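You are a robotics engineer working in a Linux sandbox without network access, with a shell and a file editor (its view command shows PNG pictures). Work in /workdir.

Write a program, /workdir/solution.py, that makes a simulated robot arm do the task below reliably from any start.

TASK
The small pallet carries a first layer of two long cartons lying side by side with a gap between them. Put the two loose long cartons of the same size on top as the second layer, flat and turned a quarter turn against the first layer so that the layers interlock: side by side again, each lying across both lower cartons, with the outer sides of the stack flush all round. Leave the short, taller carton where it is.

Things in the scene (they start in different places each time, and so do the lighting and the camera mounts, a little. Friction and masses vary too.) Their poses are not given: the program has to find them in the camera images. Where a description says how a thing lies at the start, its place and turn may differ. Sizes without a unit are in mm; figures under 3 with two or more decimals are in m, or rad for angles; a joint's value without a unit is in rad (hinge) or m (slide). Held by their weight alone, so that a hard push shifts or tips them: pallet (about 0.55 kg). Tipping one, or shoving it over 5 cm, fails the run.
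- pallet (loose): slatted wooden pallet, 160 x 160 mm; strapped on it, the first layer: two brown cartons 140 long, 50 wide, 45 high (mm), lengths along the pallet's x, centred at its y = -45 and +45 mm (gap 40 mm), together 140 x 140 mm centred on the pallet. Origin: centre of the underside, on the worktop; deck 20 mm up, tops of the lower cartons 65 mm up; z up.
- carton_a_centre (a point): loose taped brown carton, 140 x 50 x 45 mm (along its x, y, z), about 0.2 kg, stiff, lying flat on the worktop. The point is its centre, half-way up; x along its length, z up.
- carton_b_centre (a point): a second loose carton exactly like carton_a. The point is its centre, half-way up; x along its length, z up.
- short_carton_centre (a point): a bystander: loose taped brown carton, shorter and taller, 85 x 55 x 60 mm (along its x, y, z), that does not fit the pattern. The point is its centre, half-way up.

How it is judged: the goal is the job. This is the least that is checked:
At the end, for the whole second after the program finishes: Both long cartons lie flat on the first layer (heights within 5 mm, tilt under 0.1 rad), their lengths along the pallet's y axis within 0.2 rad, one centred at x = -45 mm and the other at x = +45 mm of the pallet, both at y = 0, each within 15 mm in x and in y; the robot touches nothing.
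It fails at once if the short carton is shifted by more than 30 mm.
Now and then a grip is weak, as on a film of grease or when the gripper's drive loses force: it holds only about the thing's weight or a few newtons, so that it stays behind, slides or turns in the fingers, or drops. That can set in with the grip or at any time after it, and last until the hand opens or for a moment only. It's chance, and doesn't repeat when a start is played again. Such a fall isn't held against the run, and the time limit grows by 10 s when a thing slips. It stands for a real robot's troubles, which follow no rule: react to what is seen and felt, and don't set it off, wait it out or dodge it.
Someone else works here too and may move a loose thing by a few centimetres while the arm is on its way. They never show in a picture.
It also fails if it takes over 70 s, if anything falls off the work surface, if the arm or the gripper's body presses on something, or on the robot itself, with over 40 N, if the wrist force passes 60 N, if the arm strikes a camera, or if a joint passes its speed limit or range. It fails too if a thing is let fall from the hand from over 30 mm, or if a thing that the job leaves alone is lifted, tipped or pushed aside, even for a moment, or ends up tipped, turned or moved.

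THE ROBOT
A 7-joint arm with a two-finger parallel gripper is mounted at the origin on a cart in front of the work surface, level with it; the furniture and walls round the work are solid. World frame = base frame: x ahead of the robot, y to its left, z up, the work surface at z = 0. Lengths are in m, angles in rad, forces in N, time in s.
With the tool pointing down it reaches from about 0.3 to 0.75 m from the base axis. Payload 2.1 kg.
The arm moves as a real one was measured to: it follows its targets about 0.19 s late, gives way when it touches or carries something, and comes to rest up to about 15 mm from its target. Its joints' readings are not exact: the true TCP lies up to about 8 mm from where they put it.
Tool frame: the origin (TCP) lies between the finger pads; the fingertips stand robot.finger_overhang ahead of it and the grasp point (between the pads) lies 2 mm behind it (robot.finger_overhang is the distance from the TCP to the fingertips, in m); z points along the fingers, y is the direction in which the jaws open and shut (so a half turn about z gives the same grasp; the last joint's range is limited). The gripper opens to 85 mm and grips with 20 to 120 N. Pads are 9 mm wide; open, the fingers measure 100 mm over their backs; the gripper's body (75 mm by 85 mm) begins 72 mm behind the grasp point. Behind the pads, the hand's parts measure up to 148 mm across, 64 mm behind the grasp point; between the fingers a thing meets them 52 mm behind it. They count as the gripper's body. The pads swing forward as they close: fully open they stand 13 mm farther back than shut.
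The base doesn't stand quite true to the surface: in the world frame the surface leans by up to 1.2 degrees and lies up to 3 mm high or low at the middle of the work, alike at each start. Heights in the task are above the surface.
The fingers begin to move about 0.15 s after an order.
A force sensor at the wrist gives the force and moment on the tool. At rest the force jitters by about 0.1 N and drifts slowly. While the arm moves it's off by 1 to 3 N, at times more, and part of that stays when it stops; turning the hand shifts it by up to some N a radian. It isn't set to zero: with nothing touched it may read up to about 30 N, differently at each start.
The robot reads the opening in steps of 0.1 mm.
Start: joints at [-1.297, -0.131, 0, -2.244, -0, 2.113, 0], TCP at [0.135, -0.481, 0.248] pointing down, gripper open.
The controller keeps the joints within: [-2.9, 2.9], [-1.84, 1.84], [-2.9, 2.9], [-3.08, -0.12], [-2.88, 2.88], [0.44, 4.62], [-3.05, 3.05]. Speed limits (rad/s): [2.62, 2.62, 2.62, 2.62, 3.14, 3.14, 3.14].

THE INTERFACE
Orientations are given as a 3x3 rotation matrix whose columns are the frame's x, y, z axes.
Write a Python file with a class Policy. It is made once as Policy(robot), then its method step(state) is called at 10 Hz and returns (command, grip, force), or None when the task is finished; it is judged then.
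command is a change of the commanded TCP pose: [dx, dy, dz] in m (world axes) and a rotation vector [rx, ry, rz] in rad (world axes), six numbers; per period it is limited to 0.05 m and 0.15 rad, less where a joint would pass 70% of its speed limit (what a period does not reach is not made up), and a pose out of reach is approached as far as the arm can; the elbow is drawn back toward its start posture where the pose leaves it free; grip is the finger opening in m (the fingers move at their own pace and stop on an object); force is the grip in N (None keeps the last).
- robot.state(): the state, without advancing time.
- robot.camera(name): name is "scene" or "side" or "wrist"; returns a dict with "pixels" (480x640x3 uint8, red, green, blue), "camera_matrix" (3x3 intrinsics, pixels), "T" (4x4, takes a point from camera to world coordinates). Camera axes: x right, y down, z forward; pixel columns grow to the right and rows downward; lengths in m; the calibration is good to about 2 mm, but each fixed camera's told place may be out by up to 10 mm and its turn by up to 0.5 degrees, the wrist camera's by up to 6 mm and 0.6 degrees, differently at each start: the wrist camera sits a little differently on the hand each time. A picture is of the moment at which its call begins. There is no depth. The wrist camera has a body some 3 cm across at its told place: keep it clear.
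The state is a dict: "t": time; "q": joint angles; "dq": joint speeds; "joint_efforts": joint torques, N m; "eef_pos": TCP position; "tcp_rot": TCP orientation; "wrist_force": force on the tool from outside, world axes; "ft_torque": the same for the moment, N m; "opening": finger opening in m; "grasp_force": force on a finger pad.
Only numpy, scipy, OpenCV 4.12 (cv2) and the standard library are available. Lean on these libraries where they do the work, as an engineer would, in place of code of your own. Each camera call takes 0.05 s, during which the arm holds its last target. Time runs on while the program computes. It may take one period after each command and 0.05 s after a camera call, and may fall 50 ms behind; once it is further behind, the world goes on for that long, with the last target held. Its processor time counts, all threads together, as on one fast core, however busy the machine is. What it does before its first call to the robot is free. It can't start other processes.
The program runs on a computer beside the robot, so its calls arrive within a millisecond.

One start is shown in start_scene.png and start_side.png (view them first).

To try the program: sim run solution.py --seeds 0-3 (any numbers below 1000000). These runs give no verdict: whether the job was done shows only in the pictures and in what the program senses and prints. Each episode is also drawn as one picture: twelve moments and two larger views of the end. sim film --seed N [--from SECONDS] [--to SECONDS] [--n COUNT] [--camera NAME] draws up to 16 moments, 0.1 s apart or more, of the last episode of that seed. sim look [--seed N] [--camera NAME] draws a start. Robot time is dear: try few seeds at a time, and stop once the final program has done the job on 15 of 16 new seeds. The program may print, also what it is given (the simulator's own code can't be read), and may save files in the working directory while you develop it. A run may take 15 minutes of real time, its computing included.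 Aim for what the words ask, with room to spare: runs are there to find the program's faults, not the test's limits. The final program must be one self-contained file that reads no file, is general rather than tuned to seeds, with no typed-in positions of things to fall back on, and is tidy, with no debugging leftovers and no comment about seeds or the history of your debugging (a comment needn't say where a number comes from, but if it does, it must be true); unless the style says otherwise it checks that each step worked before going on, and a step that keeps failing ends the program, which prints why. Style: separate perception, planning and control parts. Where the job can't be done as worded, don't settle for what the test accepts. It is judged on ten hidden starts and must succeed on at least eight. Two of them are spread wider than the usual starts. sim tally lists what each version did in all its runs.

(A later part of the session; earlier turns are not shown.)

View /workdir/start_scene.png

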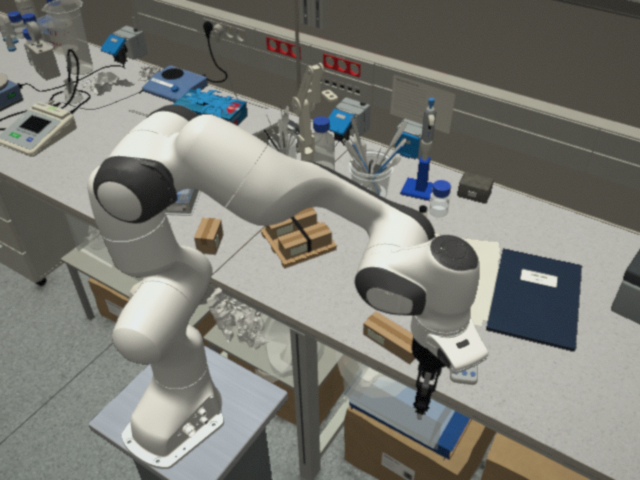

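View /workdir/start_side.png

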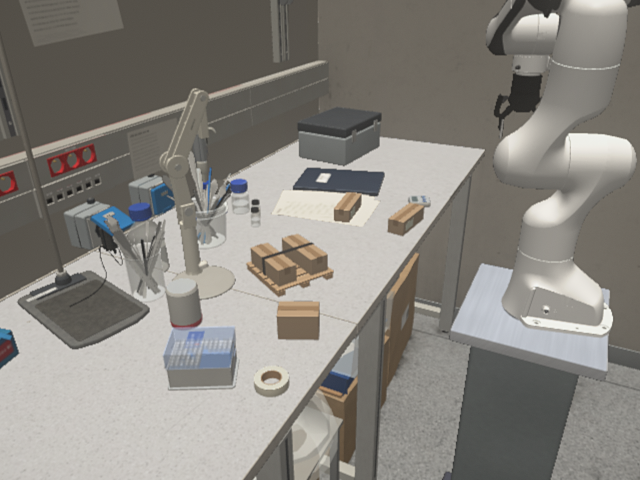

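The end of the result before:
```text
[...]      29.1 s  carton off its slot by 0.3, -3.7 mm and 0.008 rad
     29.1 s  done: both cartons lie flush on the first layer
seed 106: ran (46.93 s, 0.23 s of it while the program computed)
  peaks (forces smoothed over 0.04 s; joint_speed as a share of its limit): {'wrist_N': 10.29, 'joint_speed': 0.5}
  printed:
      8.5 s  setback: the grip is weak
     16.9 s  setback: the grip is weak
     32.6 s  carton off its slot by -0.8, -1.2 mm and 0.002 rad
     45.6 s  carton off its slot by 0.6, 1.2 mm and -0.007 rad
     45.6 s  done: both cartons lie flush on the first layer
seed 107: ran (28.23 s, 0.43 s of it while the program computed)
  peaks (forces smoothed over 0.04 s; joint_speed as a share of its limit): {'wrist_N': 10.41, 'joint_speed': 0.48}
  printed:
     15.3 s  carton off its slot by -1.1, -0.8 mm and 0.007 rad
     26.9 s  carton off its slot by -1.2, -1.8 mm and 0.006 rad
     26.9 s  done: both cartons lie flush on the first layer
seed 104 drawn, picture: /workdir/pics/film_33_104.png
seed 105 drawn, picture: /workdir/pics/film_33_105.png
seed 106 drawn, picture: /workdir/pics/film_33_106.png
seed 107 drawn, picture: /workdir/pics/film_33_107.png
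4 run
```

```bash
cd /workdir && sim film --seed 106 --from 7.8 --to 10.8 --n 16 --camera wrist;  sim film --seed 106 --from 16.0 --to 19.0 --n 16 --camera wrist; cat > ends.py <<'E'
import sys,cv2,glob,numpy as np,os
ims=[]
for s in sys.argv[1:]:
    f=max(glob.glob(f'pics/film_*_{s}.png'),key=os.path.getmtime);im=cv2.imread(f)[675:]
    im=cv2.resize(im,None,fx=.75,fy=.75,interpolation=cv2.INTER_AREA);cv2.putText(im,s,(5,40),0,1,(0,0,255),2);ims.append(im)
while len(ims)%2: ims.append(ims[0]*0)
cv2.imwrite('o.png',np.vstack([np.hstack(ims[i:i+2]) for i in range(0,len(ims),2)]))
E
python3 ends.py 104 105 106 107
```

View /workdir/o.png

```text
picture: /workdir/pics/part_1_106.png
picture: /workdir/pics/part_2_106.png
```

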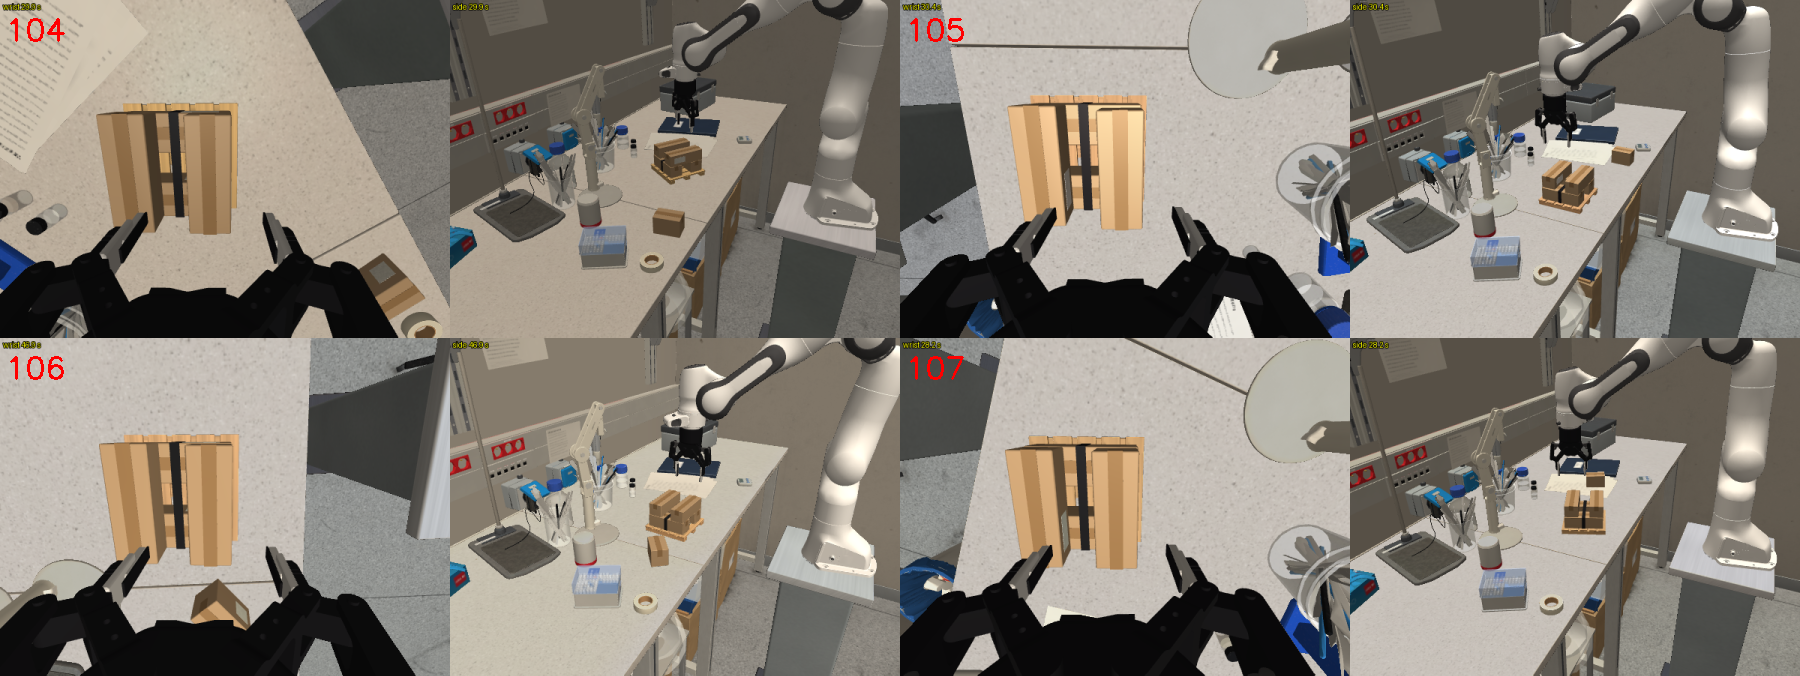

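View /workdir/pics/part_1_106.png

View /workdir/pics/part_2_106.png

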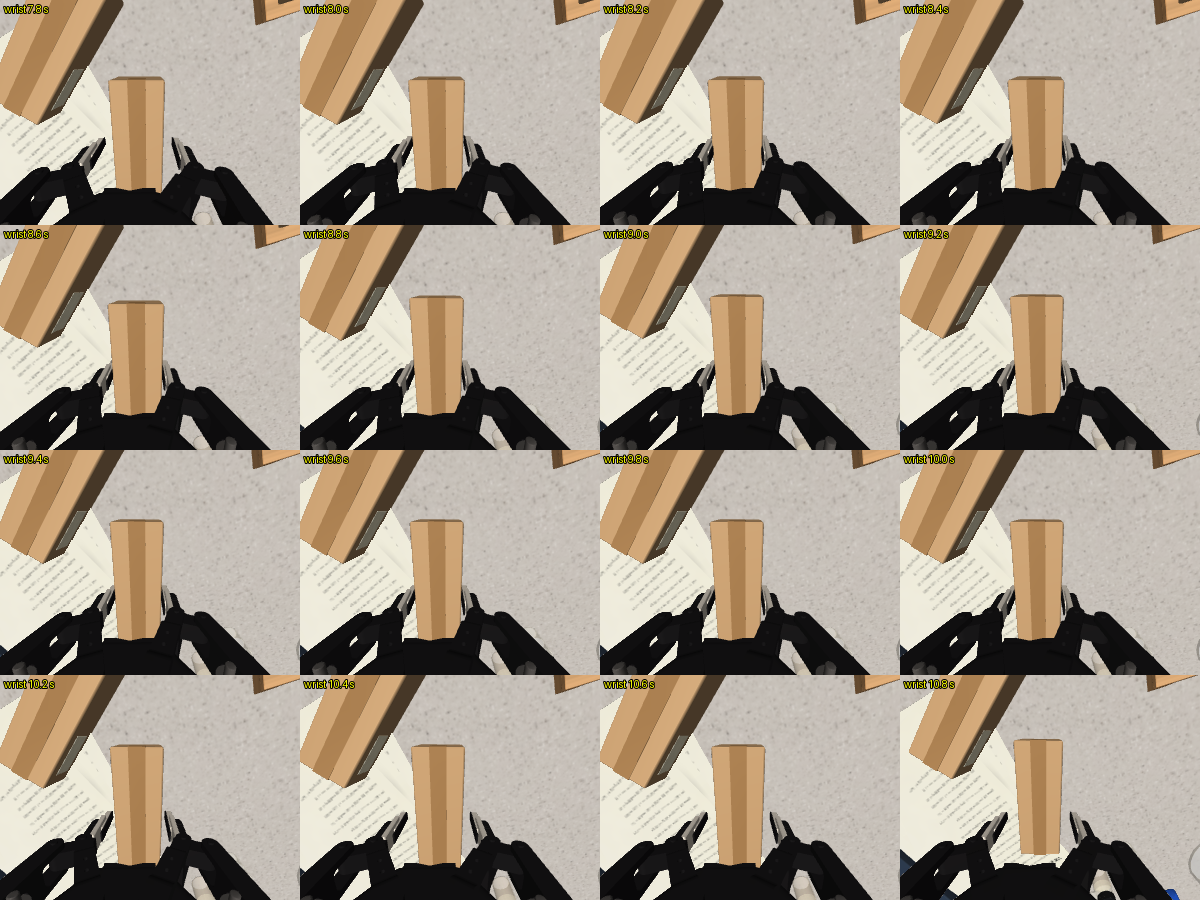

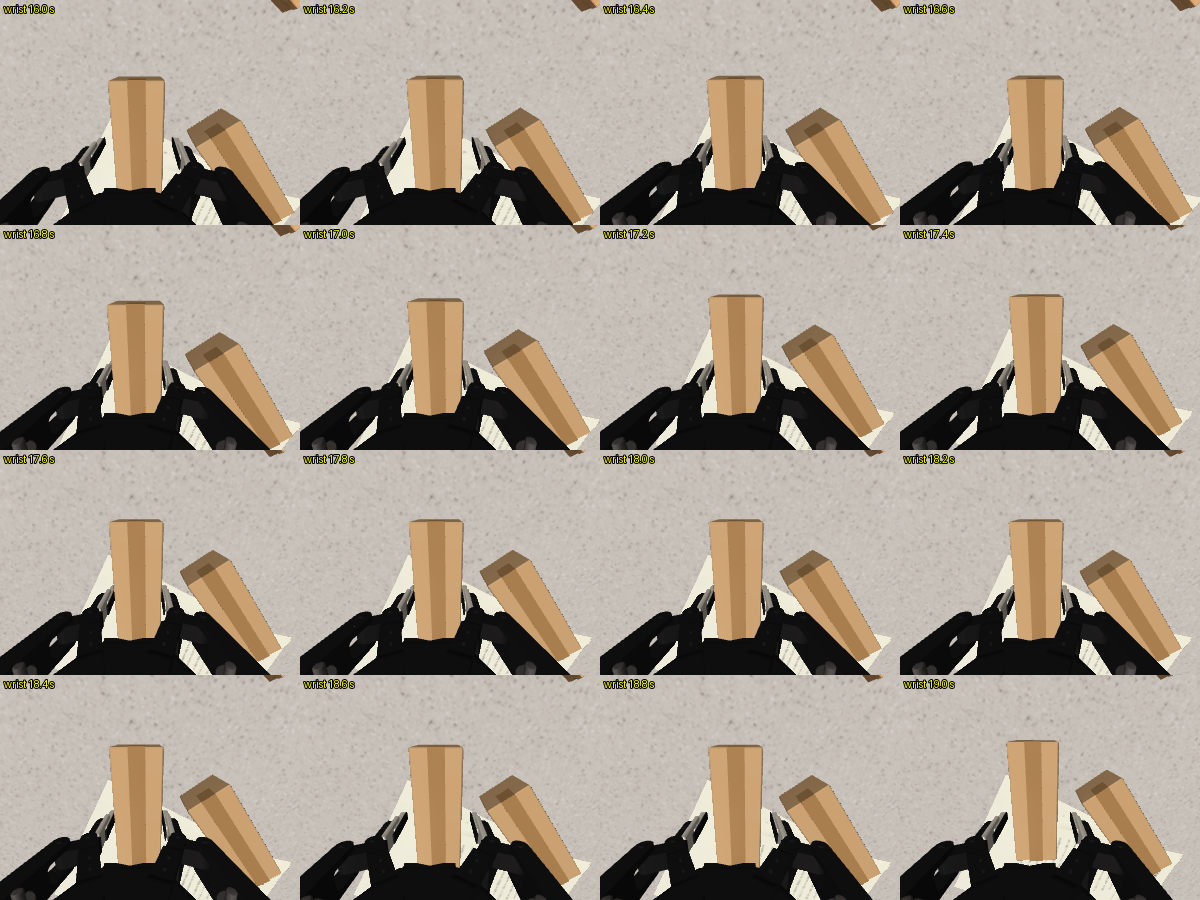

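```bash
cd /workdir && sim run solution.py --seeds 108-113 | grep -v drawn; python3 ends.py 108 109 110 111 112 113
```

View /workdir/o.png

```text
seed 108: ran (34.18 s, 0.38 s of it while the program computed)
  peaks (forces smoothed over 0.04 s; joint_speed as a share of its limit): {'wrist_N': 8.82, 'joint_speed': 0.52}; upsets: ['carton_a was moved 27 mm at 5.0 s']
  printed:
     16.9 s  carton off its slot by -0.8, 0.1 mm and 0.009 rad
     32.8 s  carton off its slot by -1.1, 2.2 mm and 0.003 rad
     32.8 s  done: both cartons lie flush on the first layer
seed 109: ran (29.17 s, 0.42 s of it while the program computed)
  peaks (forces smoothed over 0.04 s; joint_speed as a share of its limit): {'wrist_N': 8.41, 'joint_speed': 0.45}
  printed:
     16.4 s  carton off its slot by 0.1, -1.5 mm and 0.004 rad
     27.8 s  carton off its slot by -1.3, 1.2 mm and -0.000 rad
     27.8 s  done: both cartons lie flush on the first layer
seed 110: ran (28.16 s, 0.41 s of it while the program computed)
  peaks (forces smoothed over 0.04 s; joint_speed as a share of its limit): {'wrist_N': 9.7, 'joint_speed': 0.46}
  printed:
     15.9 s  carton off its slot by 0.1, 0.1 mm and -0.002 rad
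     26.8 s  carton off its slot by -0.1, 0.0 mm and -0.002 rad
     26.8 s  done: both cartons lie flush on the first layer
seed 111: ran (38.63 s, 0.53 s of it while the program computed)
  peaks (forces smoothed over 0.04 s; joint_speed as a share of its limit): {'wrist_N': 9.47, 'joint_speed': 0.58}
  printed:
     17.5 s  carton off its slot by 0.3, 0.6 mm and -0.003 rad
     22.2 s  setback: the grip is weak
     37.3 s  carton off its slot by 1.7, -2.1 mm and 0.009 rad
     37.3 s  done: both cartons lie flush on the first layer
seed 112: ran (27.94 s, 0.39 s of it while the program computed)
  peaks (forces smoothed over 0.04 s; joint_speed as a share of its limit): {'wrist_N': 9.82, 'joint_speed': 0.37}
  printed:
     15.5 s  carton off its slot by -1.0, 0.7 mm and 0.001 rad
     26.6 s  carton off its slot by -2.0, -0.9 mm and 0.003 rad
     26.6 s  done: both cartons lie flush on the first layer
seed 113: ran (30.43 s, 0.53 s of it while the program computed)
  peaks (forces smoothed over 0.04 s; joint_speed as a share of its limit): {'wrist_N': 9.16, 'joint_speed': 0.56}
  printed:
     16.0 s  carton off its slot by -0.4, 1.1 mm and -0.004 rad
     29.1 s  carton off its slot by -0.1, -3.2 mm and 0.009 rad
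     29.1 s  done: both cartons lie flush on the first layer
6 run
```

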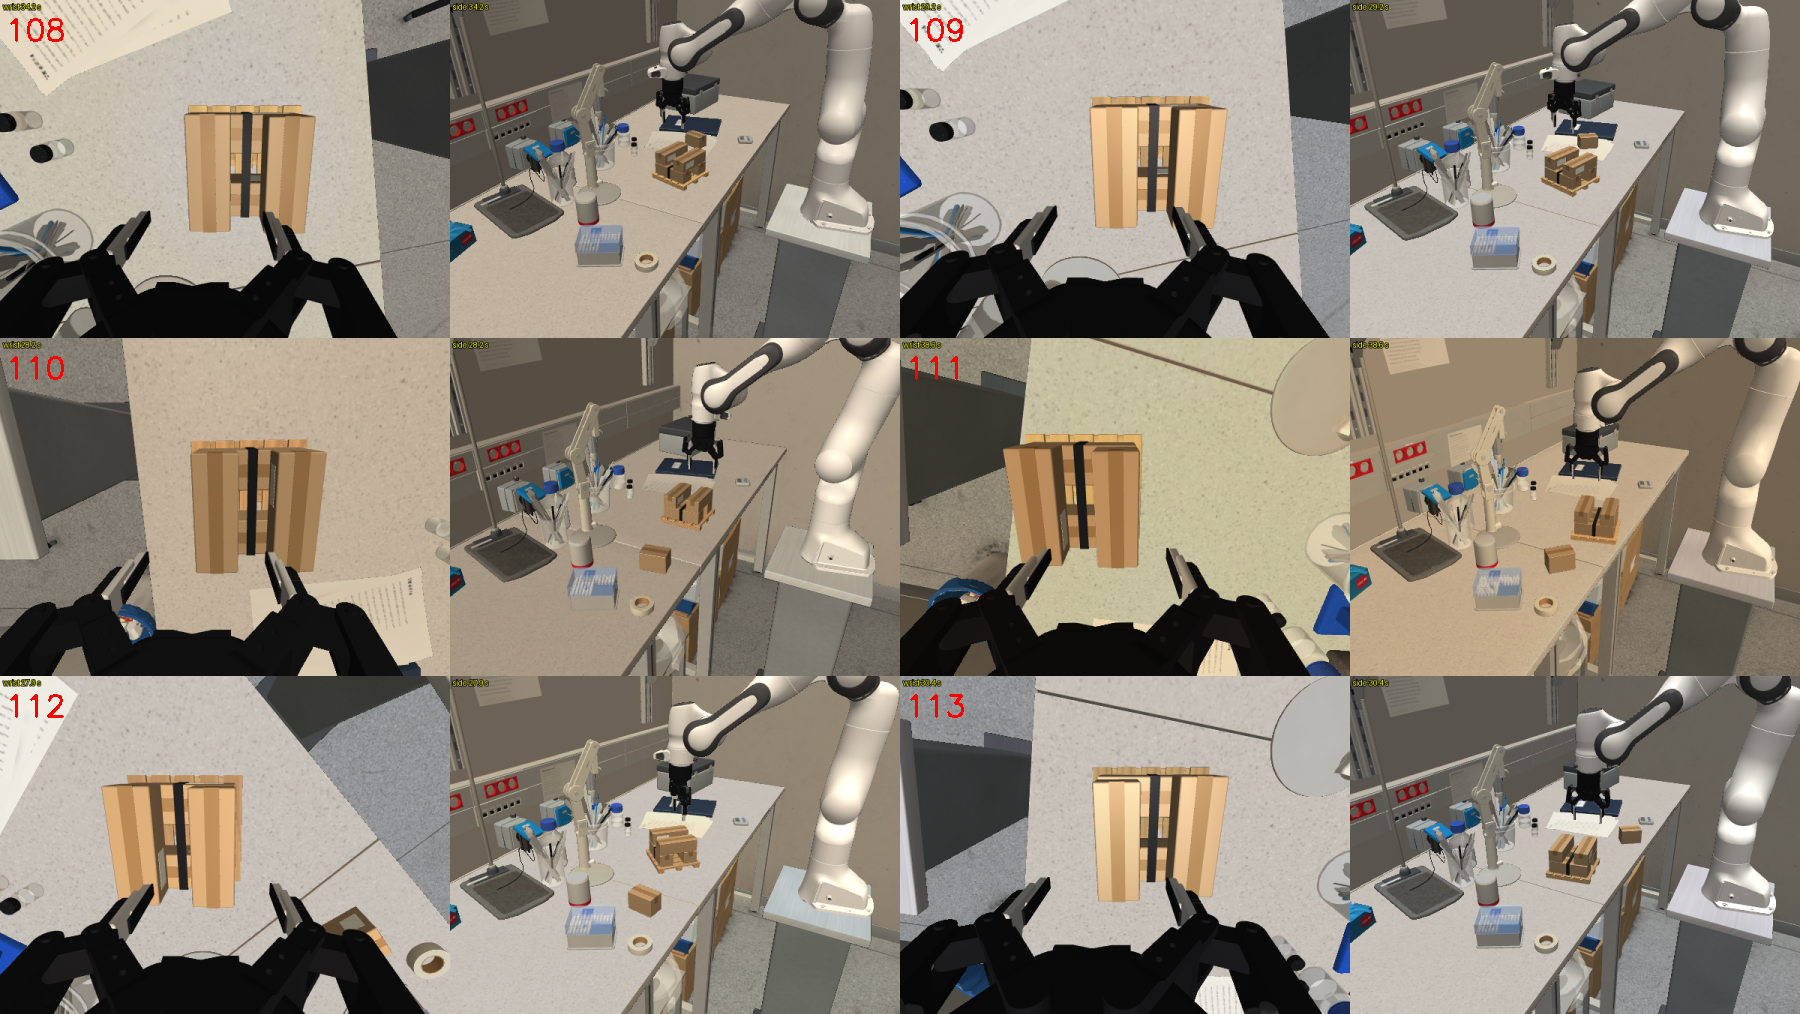

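```bash
cd /workdir && sim run solution.py --seeds 114-119 | grep -v drawn; python3 ends.py 114 115 116 117 118 119
```

View /workdir/o.png

```text
seed 114: ran (29.13 s, 0.48 s of it while the program computed)
  peaks (forces smoothed over 0.04 s; joint_speed as a share of its limit): {'wrist_N': 11.5, 'joint_speed': 0.56}
  printed:
     15.1 s  carton off its slot by 0.7, 1.4 mm and 0.010 rad
     27.8 s  carton off its slot by -0.3, 0.0 mm and -0.003 rad
     27.8 s  done: both cartons lie flush on the first layer
seed 115: ran (30.4 s, 0.35 s of it while the program computed)
  peaks (forces smoothed over 0.04 s; joint_speed as a share of its limit): {'wrist_N': 11.93, 'joint_speed': 0.26}
  printed:
     18.2 s  carton off its slot by -0.1, 1.5 mm and 0.001 rad
     29.1 s  carton off its slot by -0.4, -0.8 mm and 0.009 rad
     29.1 s  done: both cartons lie flush on the first layer
seed 116: ran (29.01 s, 0.36 s of it while the program computed)
  peaks (forces smoothed over 0.04 s; joint_speed as a share of its limit): {'wrist_N': 9.2, 'joint_speed': 0.45}
  printed:
     16.3 s  carton off its slot by -0.3, -1.0 mm and 0.003 rad
     27.7 s  carton off its slot by 4.9, -4.4 mm and -0.012 rad
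     27.7 s  done: both cartons lie flush on the first layer
seed 117: ran (43.63 s, 0.62 s of it while the program computed)
  peaks (forces smoothed over 0.04 s; joint_speed as a share of its limit): {'wrist_N': 7.81, 'joint_speed': 0.47}; upsets: ['carton_a was moved 29 mm at 5.1 s']
  printed:
     16.9 s  carton off its slot by 0.2, -0.4 mm and 0.016 rad
     21.8 s  setback: the grip is weak
     42.3 s  carton off its slot by -0.6, 0.4 mm and 0.003 rad
     42.3 s  done: both cartons lie flush on the first layer
seed 118: ran (31.32 s, 0.33 s of it while the program computed)
  peaks (forces smoothed over 0.04 s; joint_speed as a share of its limit): {'wrist_N': 8.64, 'joint_speed': 0.48}; upsets: ['carton_a was moved 15 mm at 3.7 s']
  printed:
     16.7 s  carton off its slot by -1.2, -1.9 mm and -0.001 rad
     30.0 s  carton off its slot by -0.0, 2.6 mm and 0.009 rad
     30.0 s  done: both cartons lie flush on the first layer
seed 119: ran (33.82 s, 0.32 s of it while the program computed)
  peaks (forces smoothed over 0.04 s; joint_speed as a share of its limit): {'wrist_N': 9.06, 'joint_speed': 0.47}; upsets: ['carton_a was moved 27 mm at 18.8 s']
  printed:
     17.3 s  carton off its slot by 0.0, -0.9 mm and 0.000 rad
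     32.5 s  carton off its slot by 1.8, 1.8 mm and -0.007 rad
     32.5 s  done: both cartons lie flush on the first layer
6 run
```

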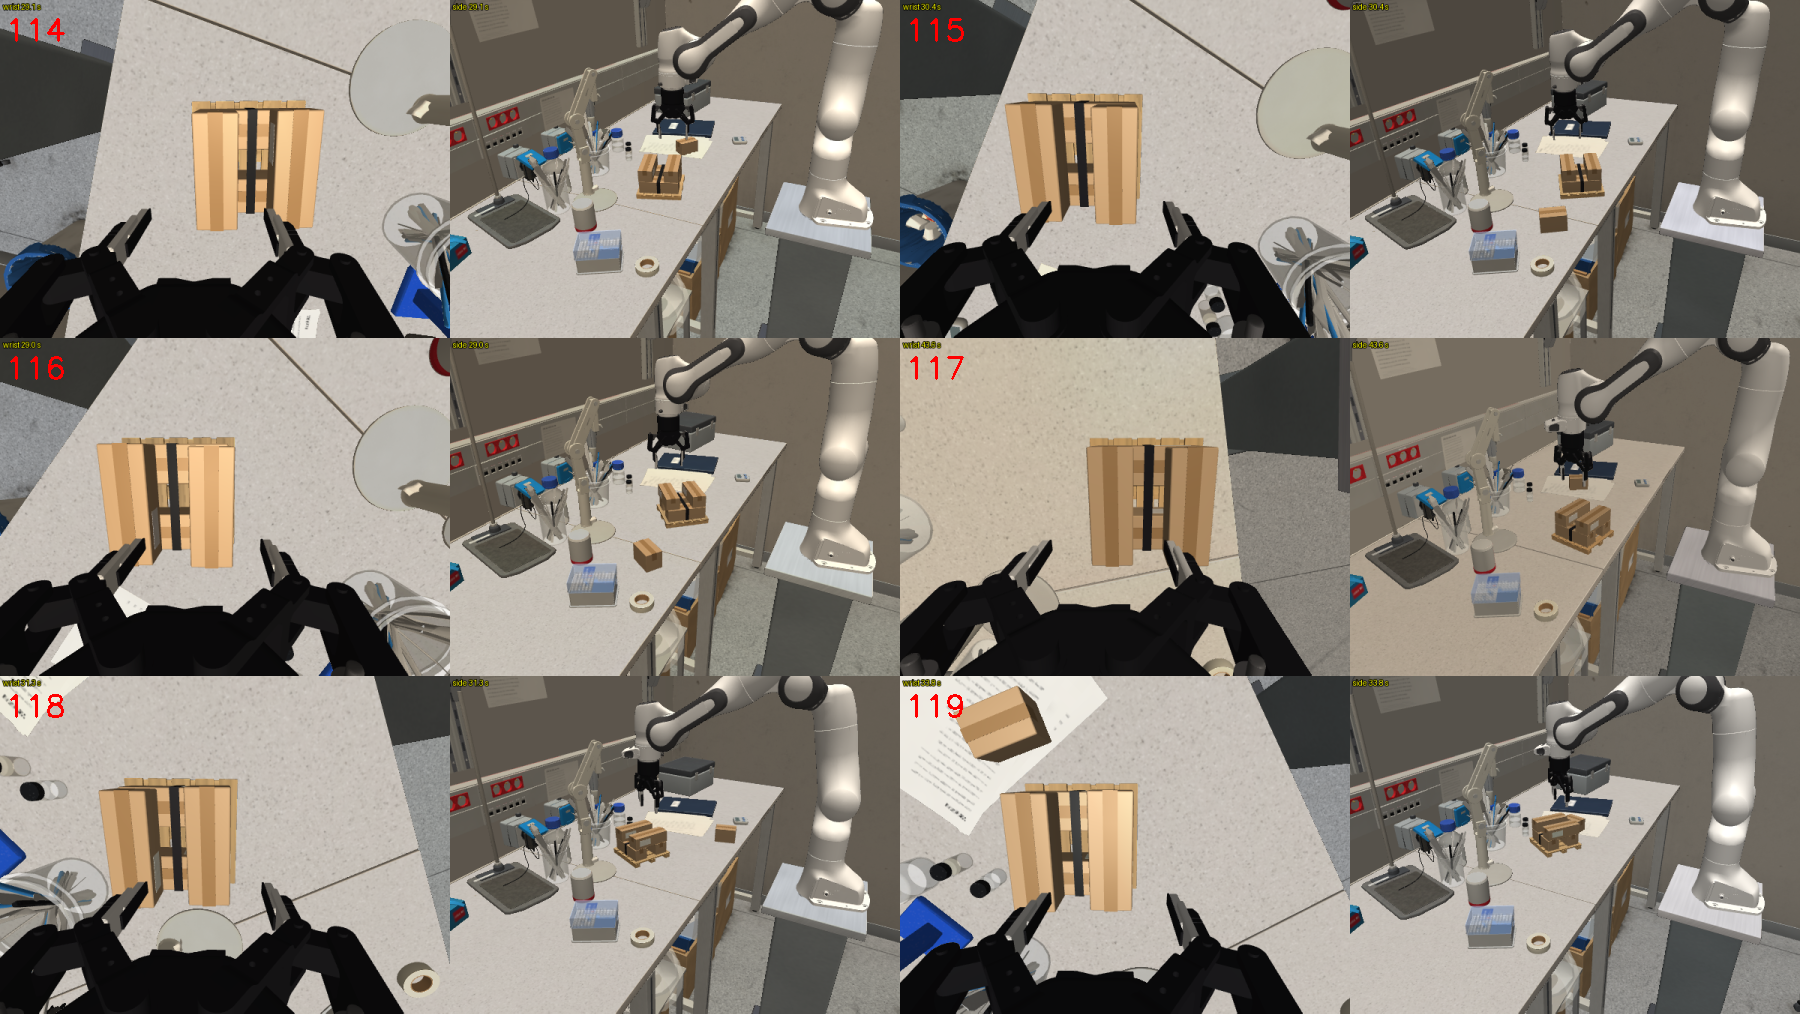

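```bash
cd /workdir && sim tally | tail -4; sim film --seed 116 --from 23.8 --to 26.8 --n 16 --camera wrist; sim film --seed 117 --from 21.2 --to 24.2 --n 8 --camera wrist; sim film --seed 111 --from 21.6 --to 24.6 --n 8 --camera wrist
python3 - <<'E'
import ast,re
s=open('/workdir/solution.py').read();t=ast.parse(s)
names={n.name for n in ast.walk(t) if isinstance(n,(ast.FunctionDef,ast.ClassDef))}|{n.id for n in ast.walk(t) if isinstance(n,ast.Name)}|{a.name for n in ast.walk(t) if isinstance(n,ast.ImportFrom) for a in n.names}
print('used once:',[n for n in names if len(re.findall(r'\b'+n+r'\b',s))<2 and n not in dir(__builtins__)])
print(max(map(len,s.splitlines())), re.findall(r'.*(?:seed\b|open\(|debug).*',s))
E
```

```text
version 12, inj_run.py: 1 runs, on seeds 7; peak wrist force 15 N, highest fall 20 mm, largest shift of a thing to be left alone 0 mm
version 13, inj_run.py: 1 runs, on seeds 12; peak wrist force 8 N, highest fall 0 mm, largest shift of a thing to be left alone 0 mm
version 14, solution.py: 4 runs, on seeds 100-103; peak wrist force 20 N, highest fall 1 mm, largest shift of a thing to be left alone 0 mm
version 15, solution.py as it stands: 16 runs, on seeds 104-119; peak wrist force 12 N, highest fall 0 mm, largest shift of a thing to be left alone 0 mm
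picture: /workdir/pics/part_3_116.png
picture: /workdir/pics/part_4_117.png
picture: /workdir/pics/part_5_111.png
used once: ['Policy']
110 []
```

View /workdir/pics/part_3_116.png

View /workdir/pics/part_4_117.png

View /workdir/pics/part_5_111.png

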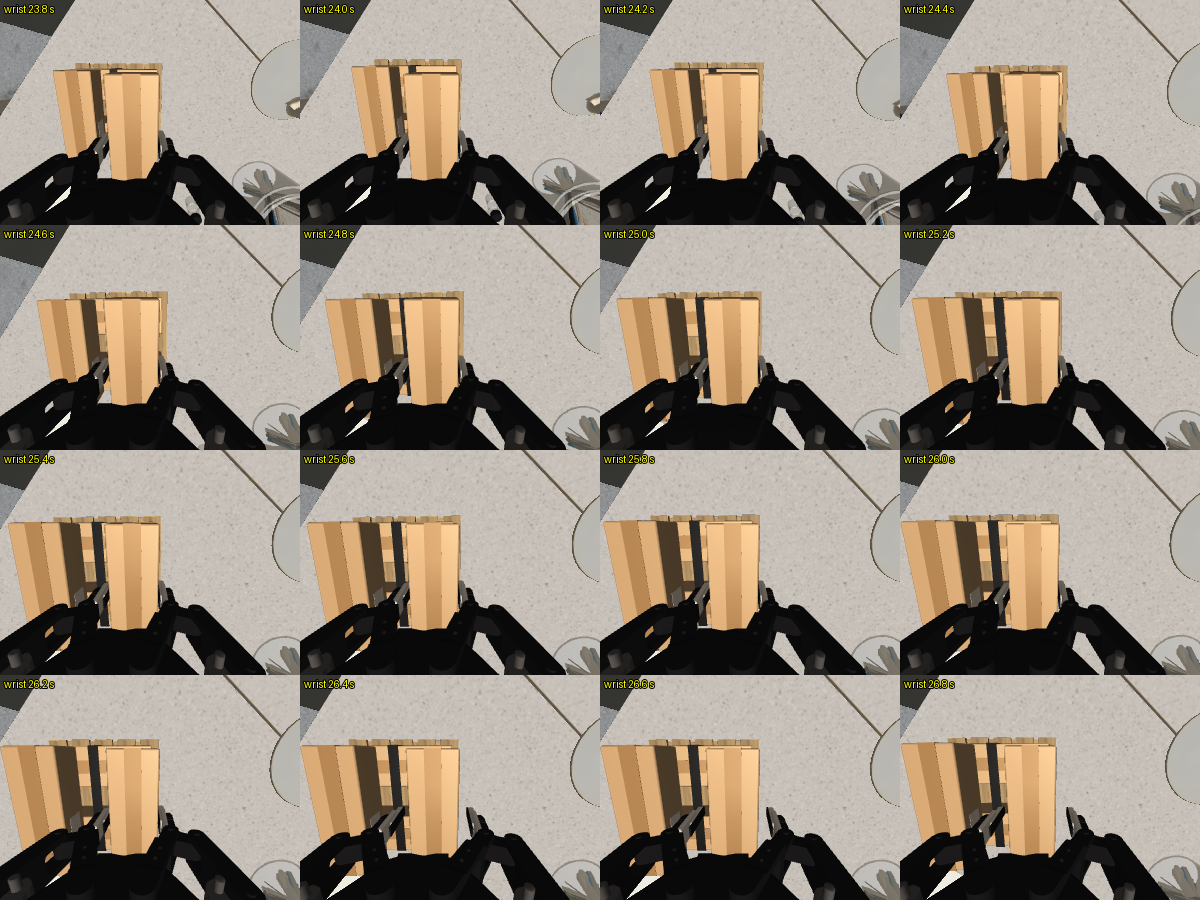

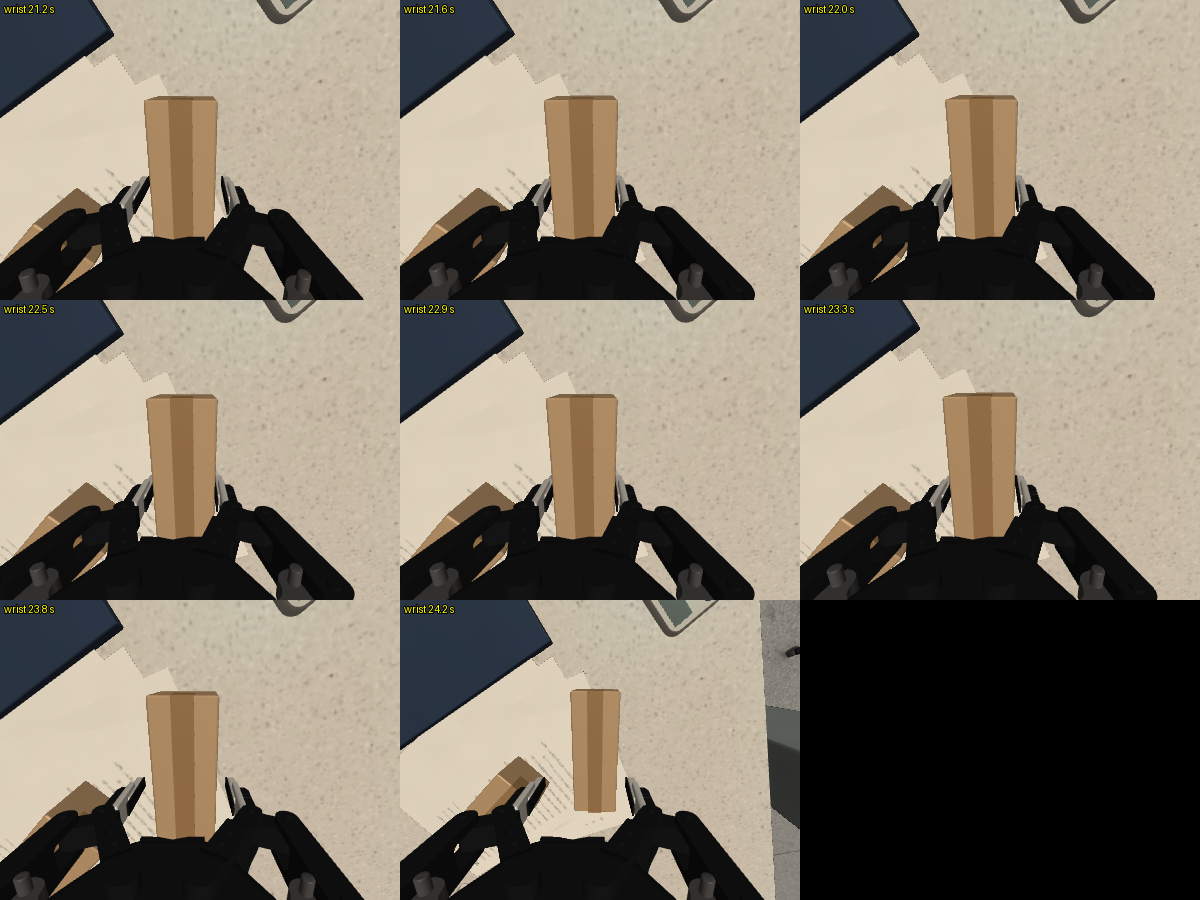

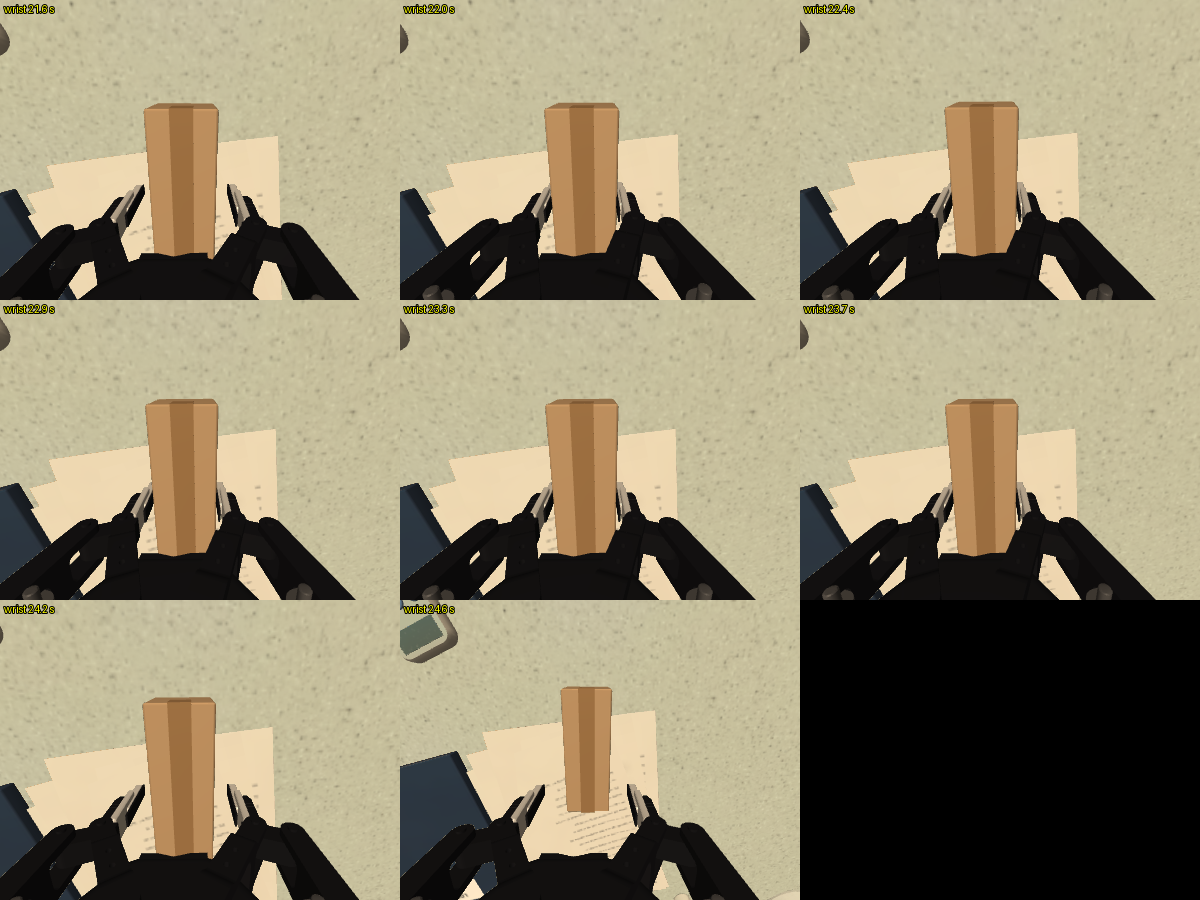

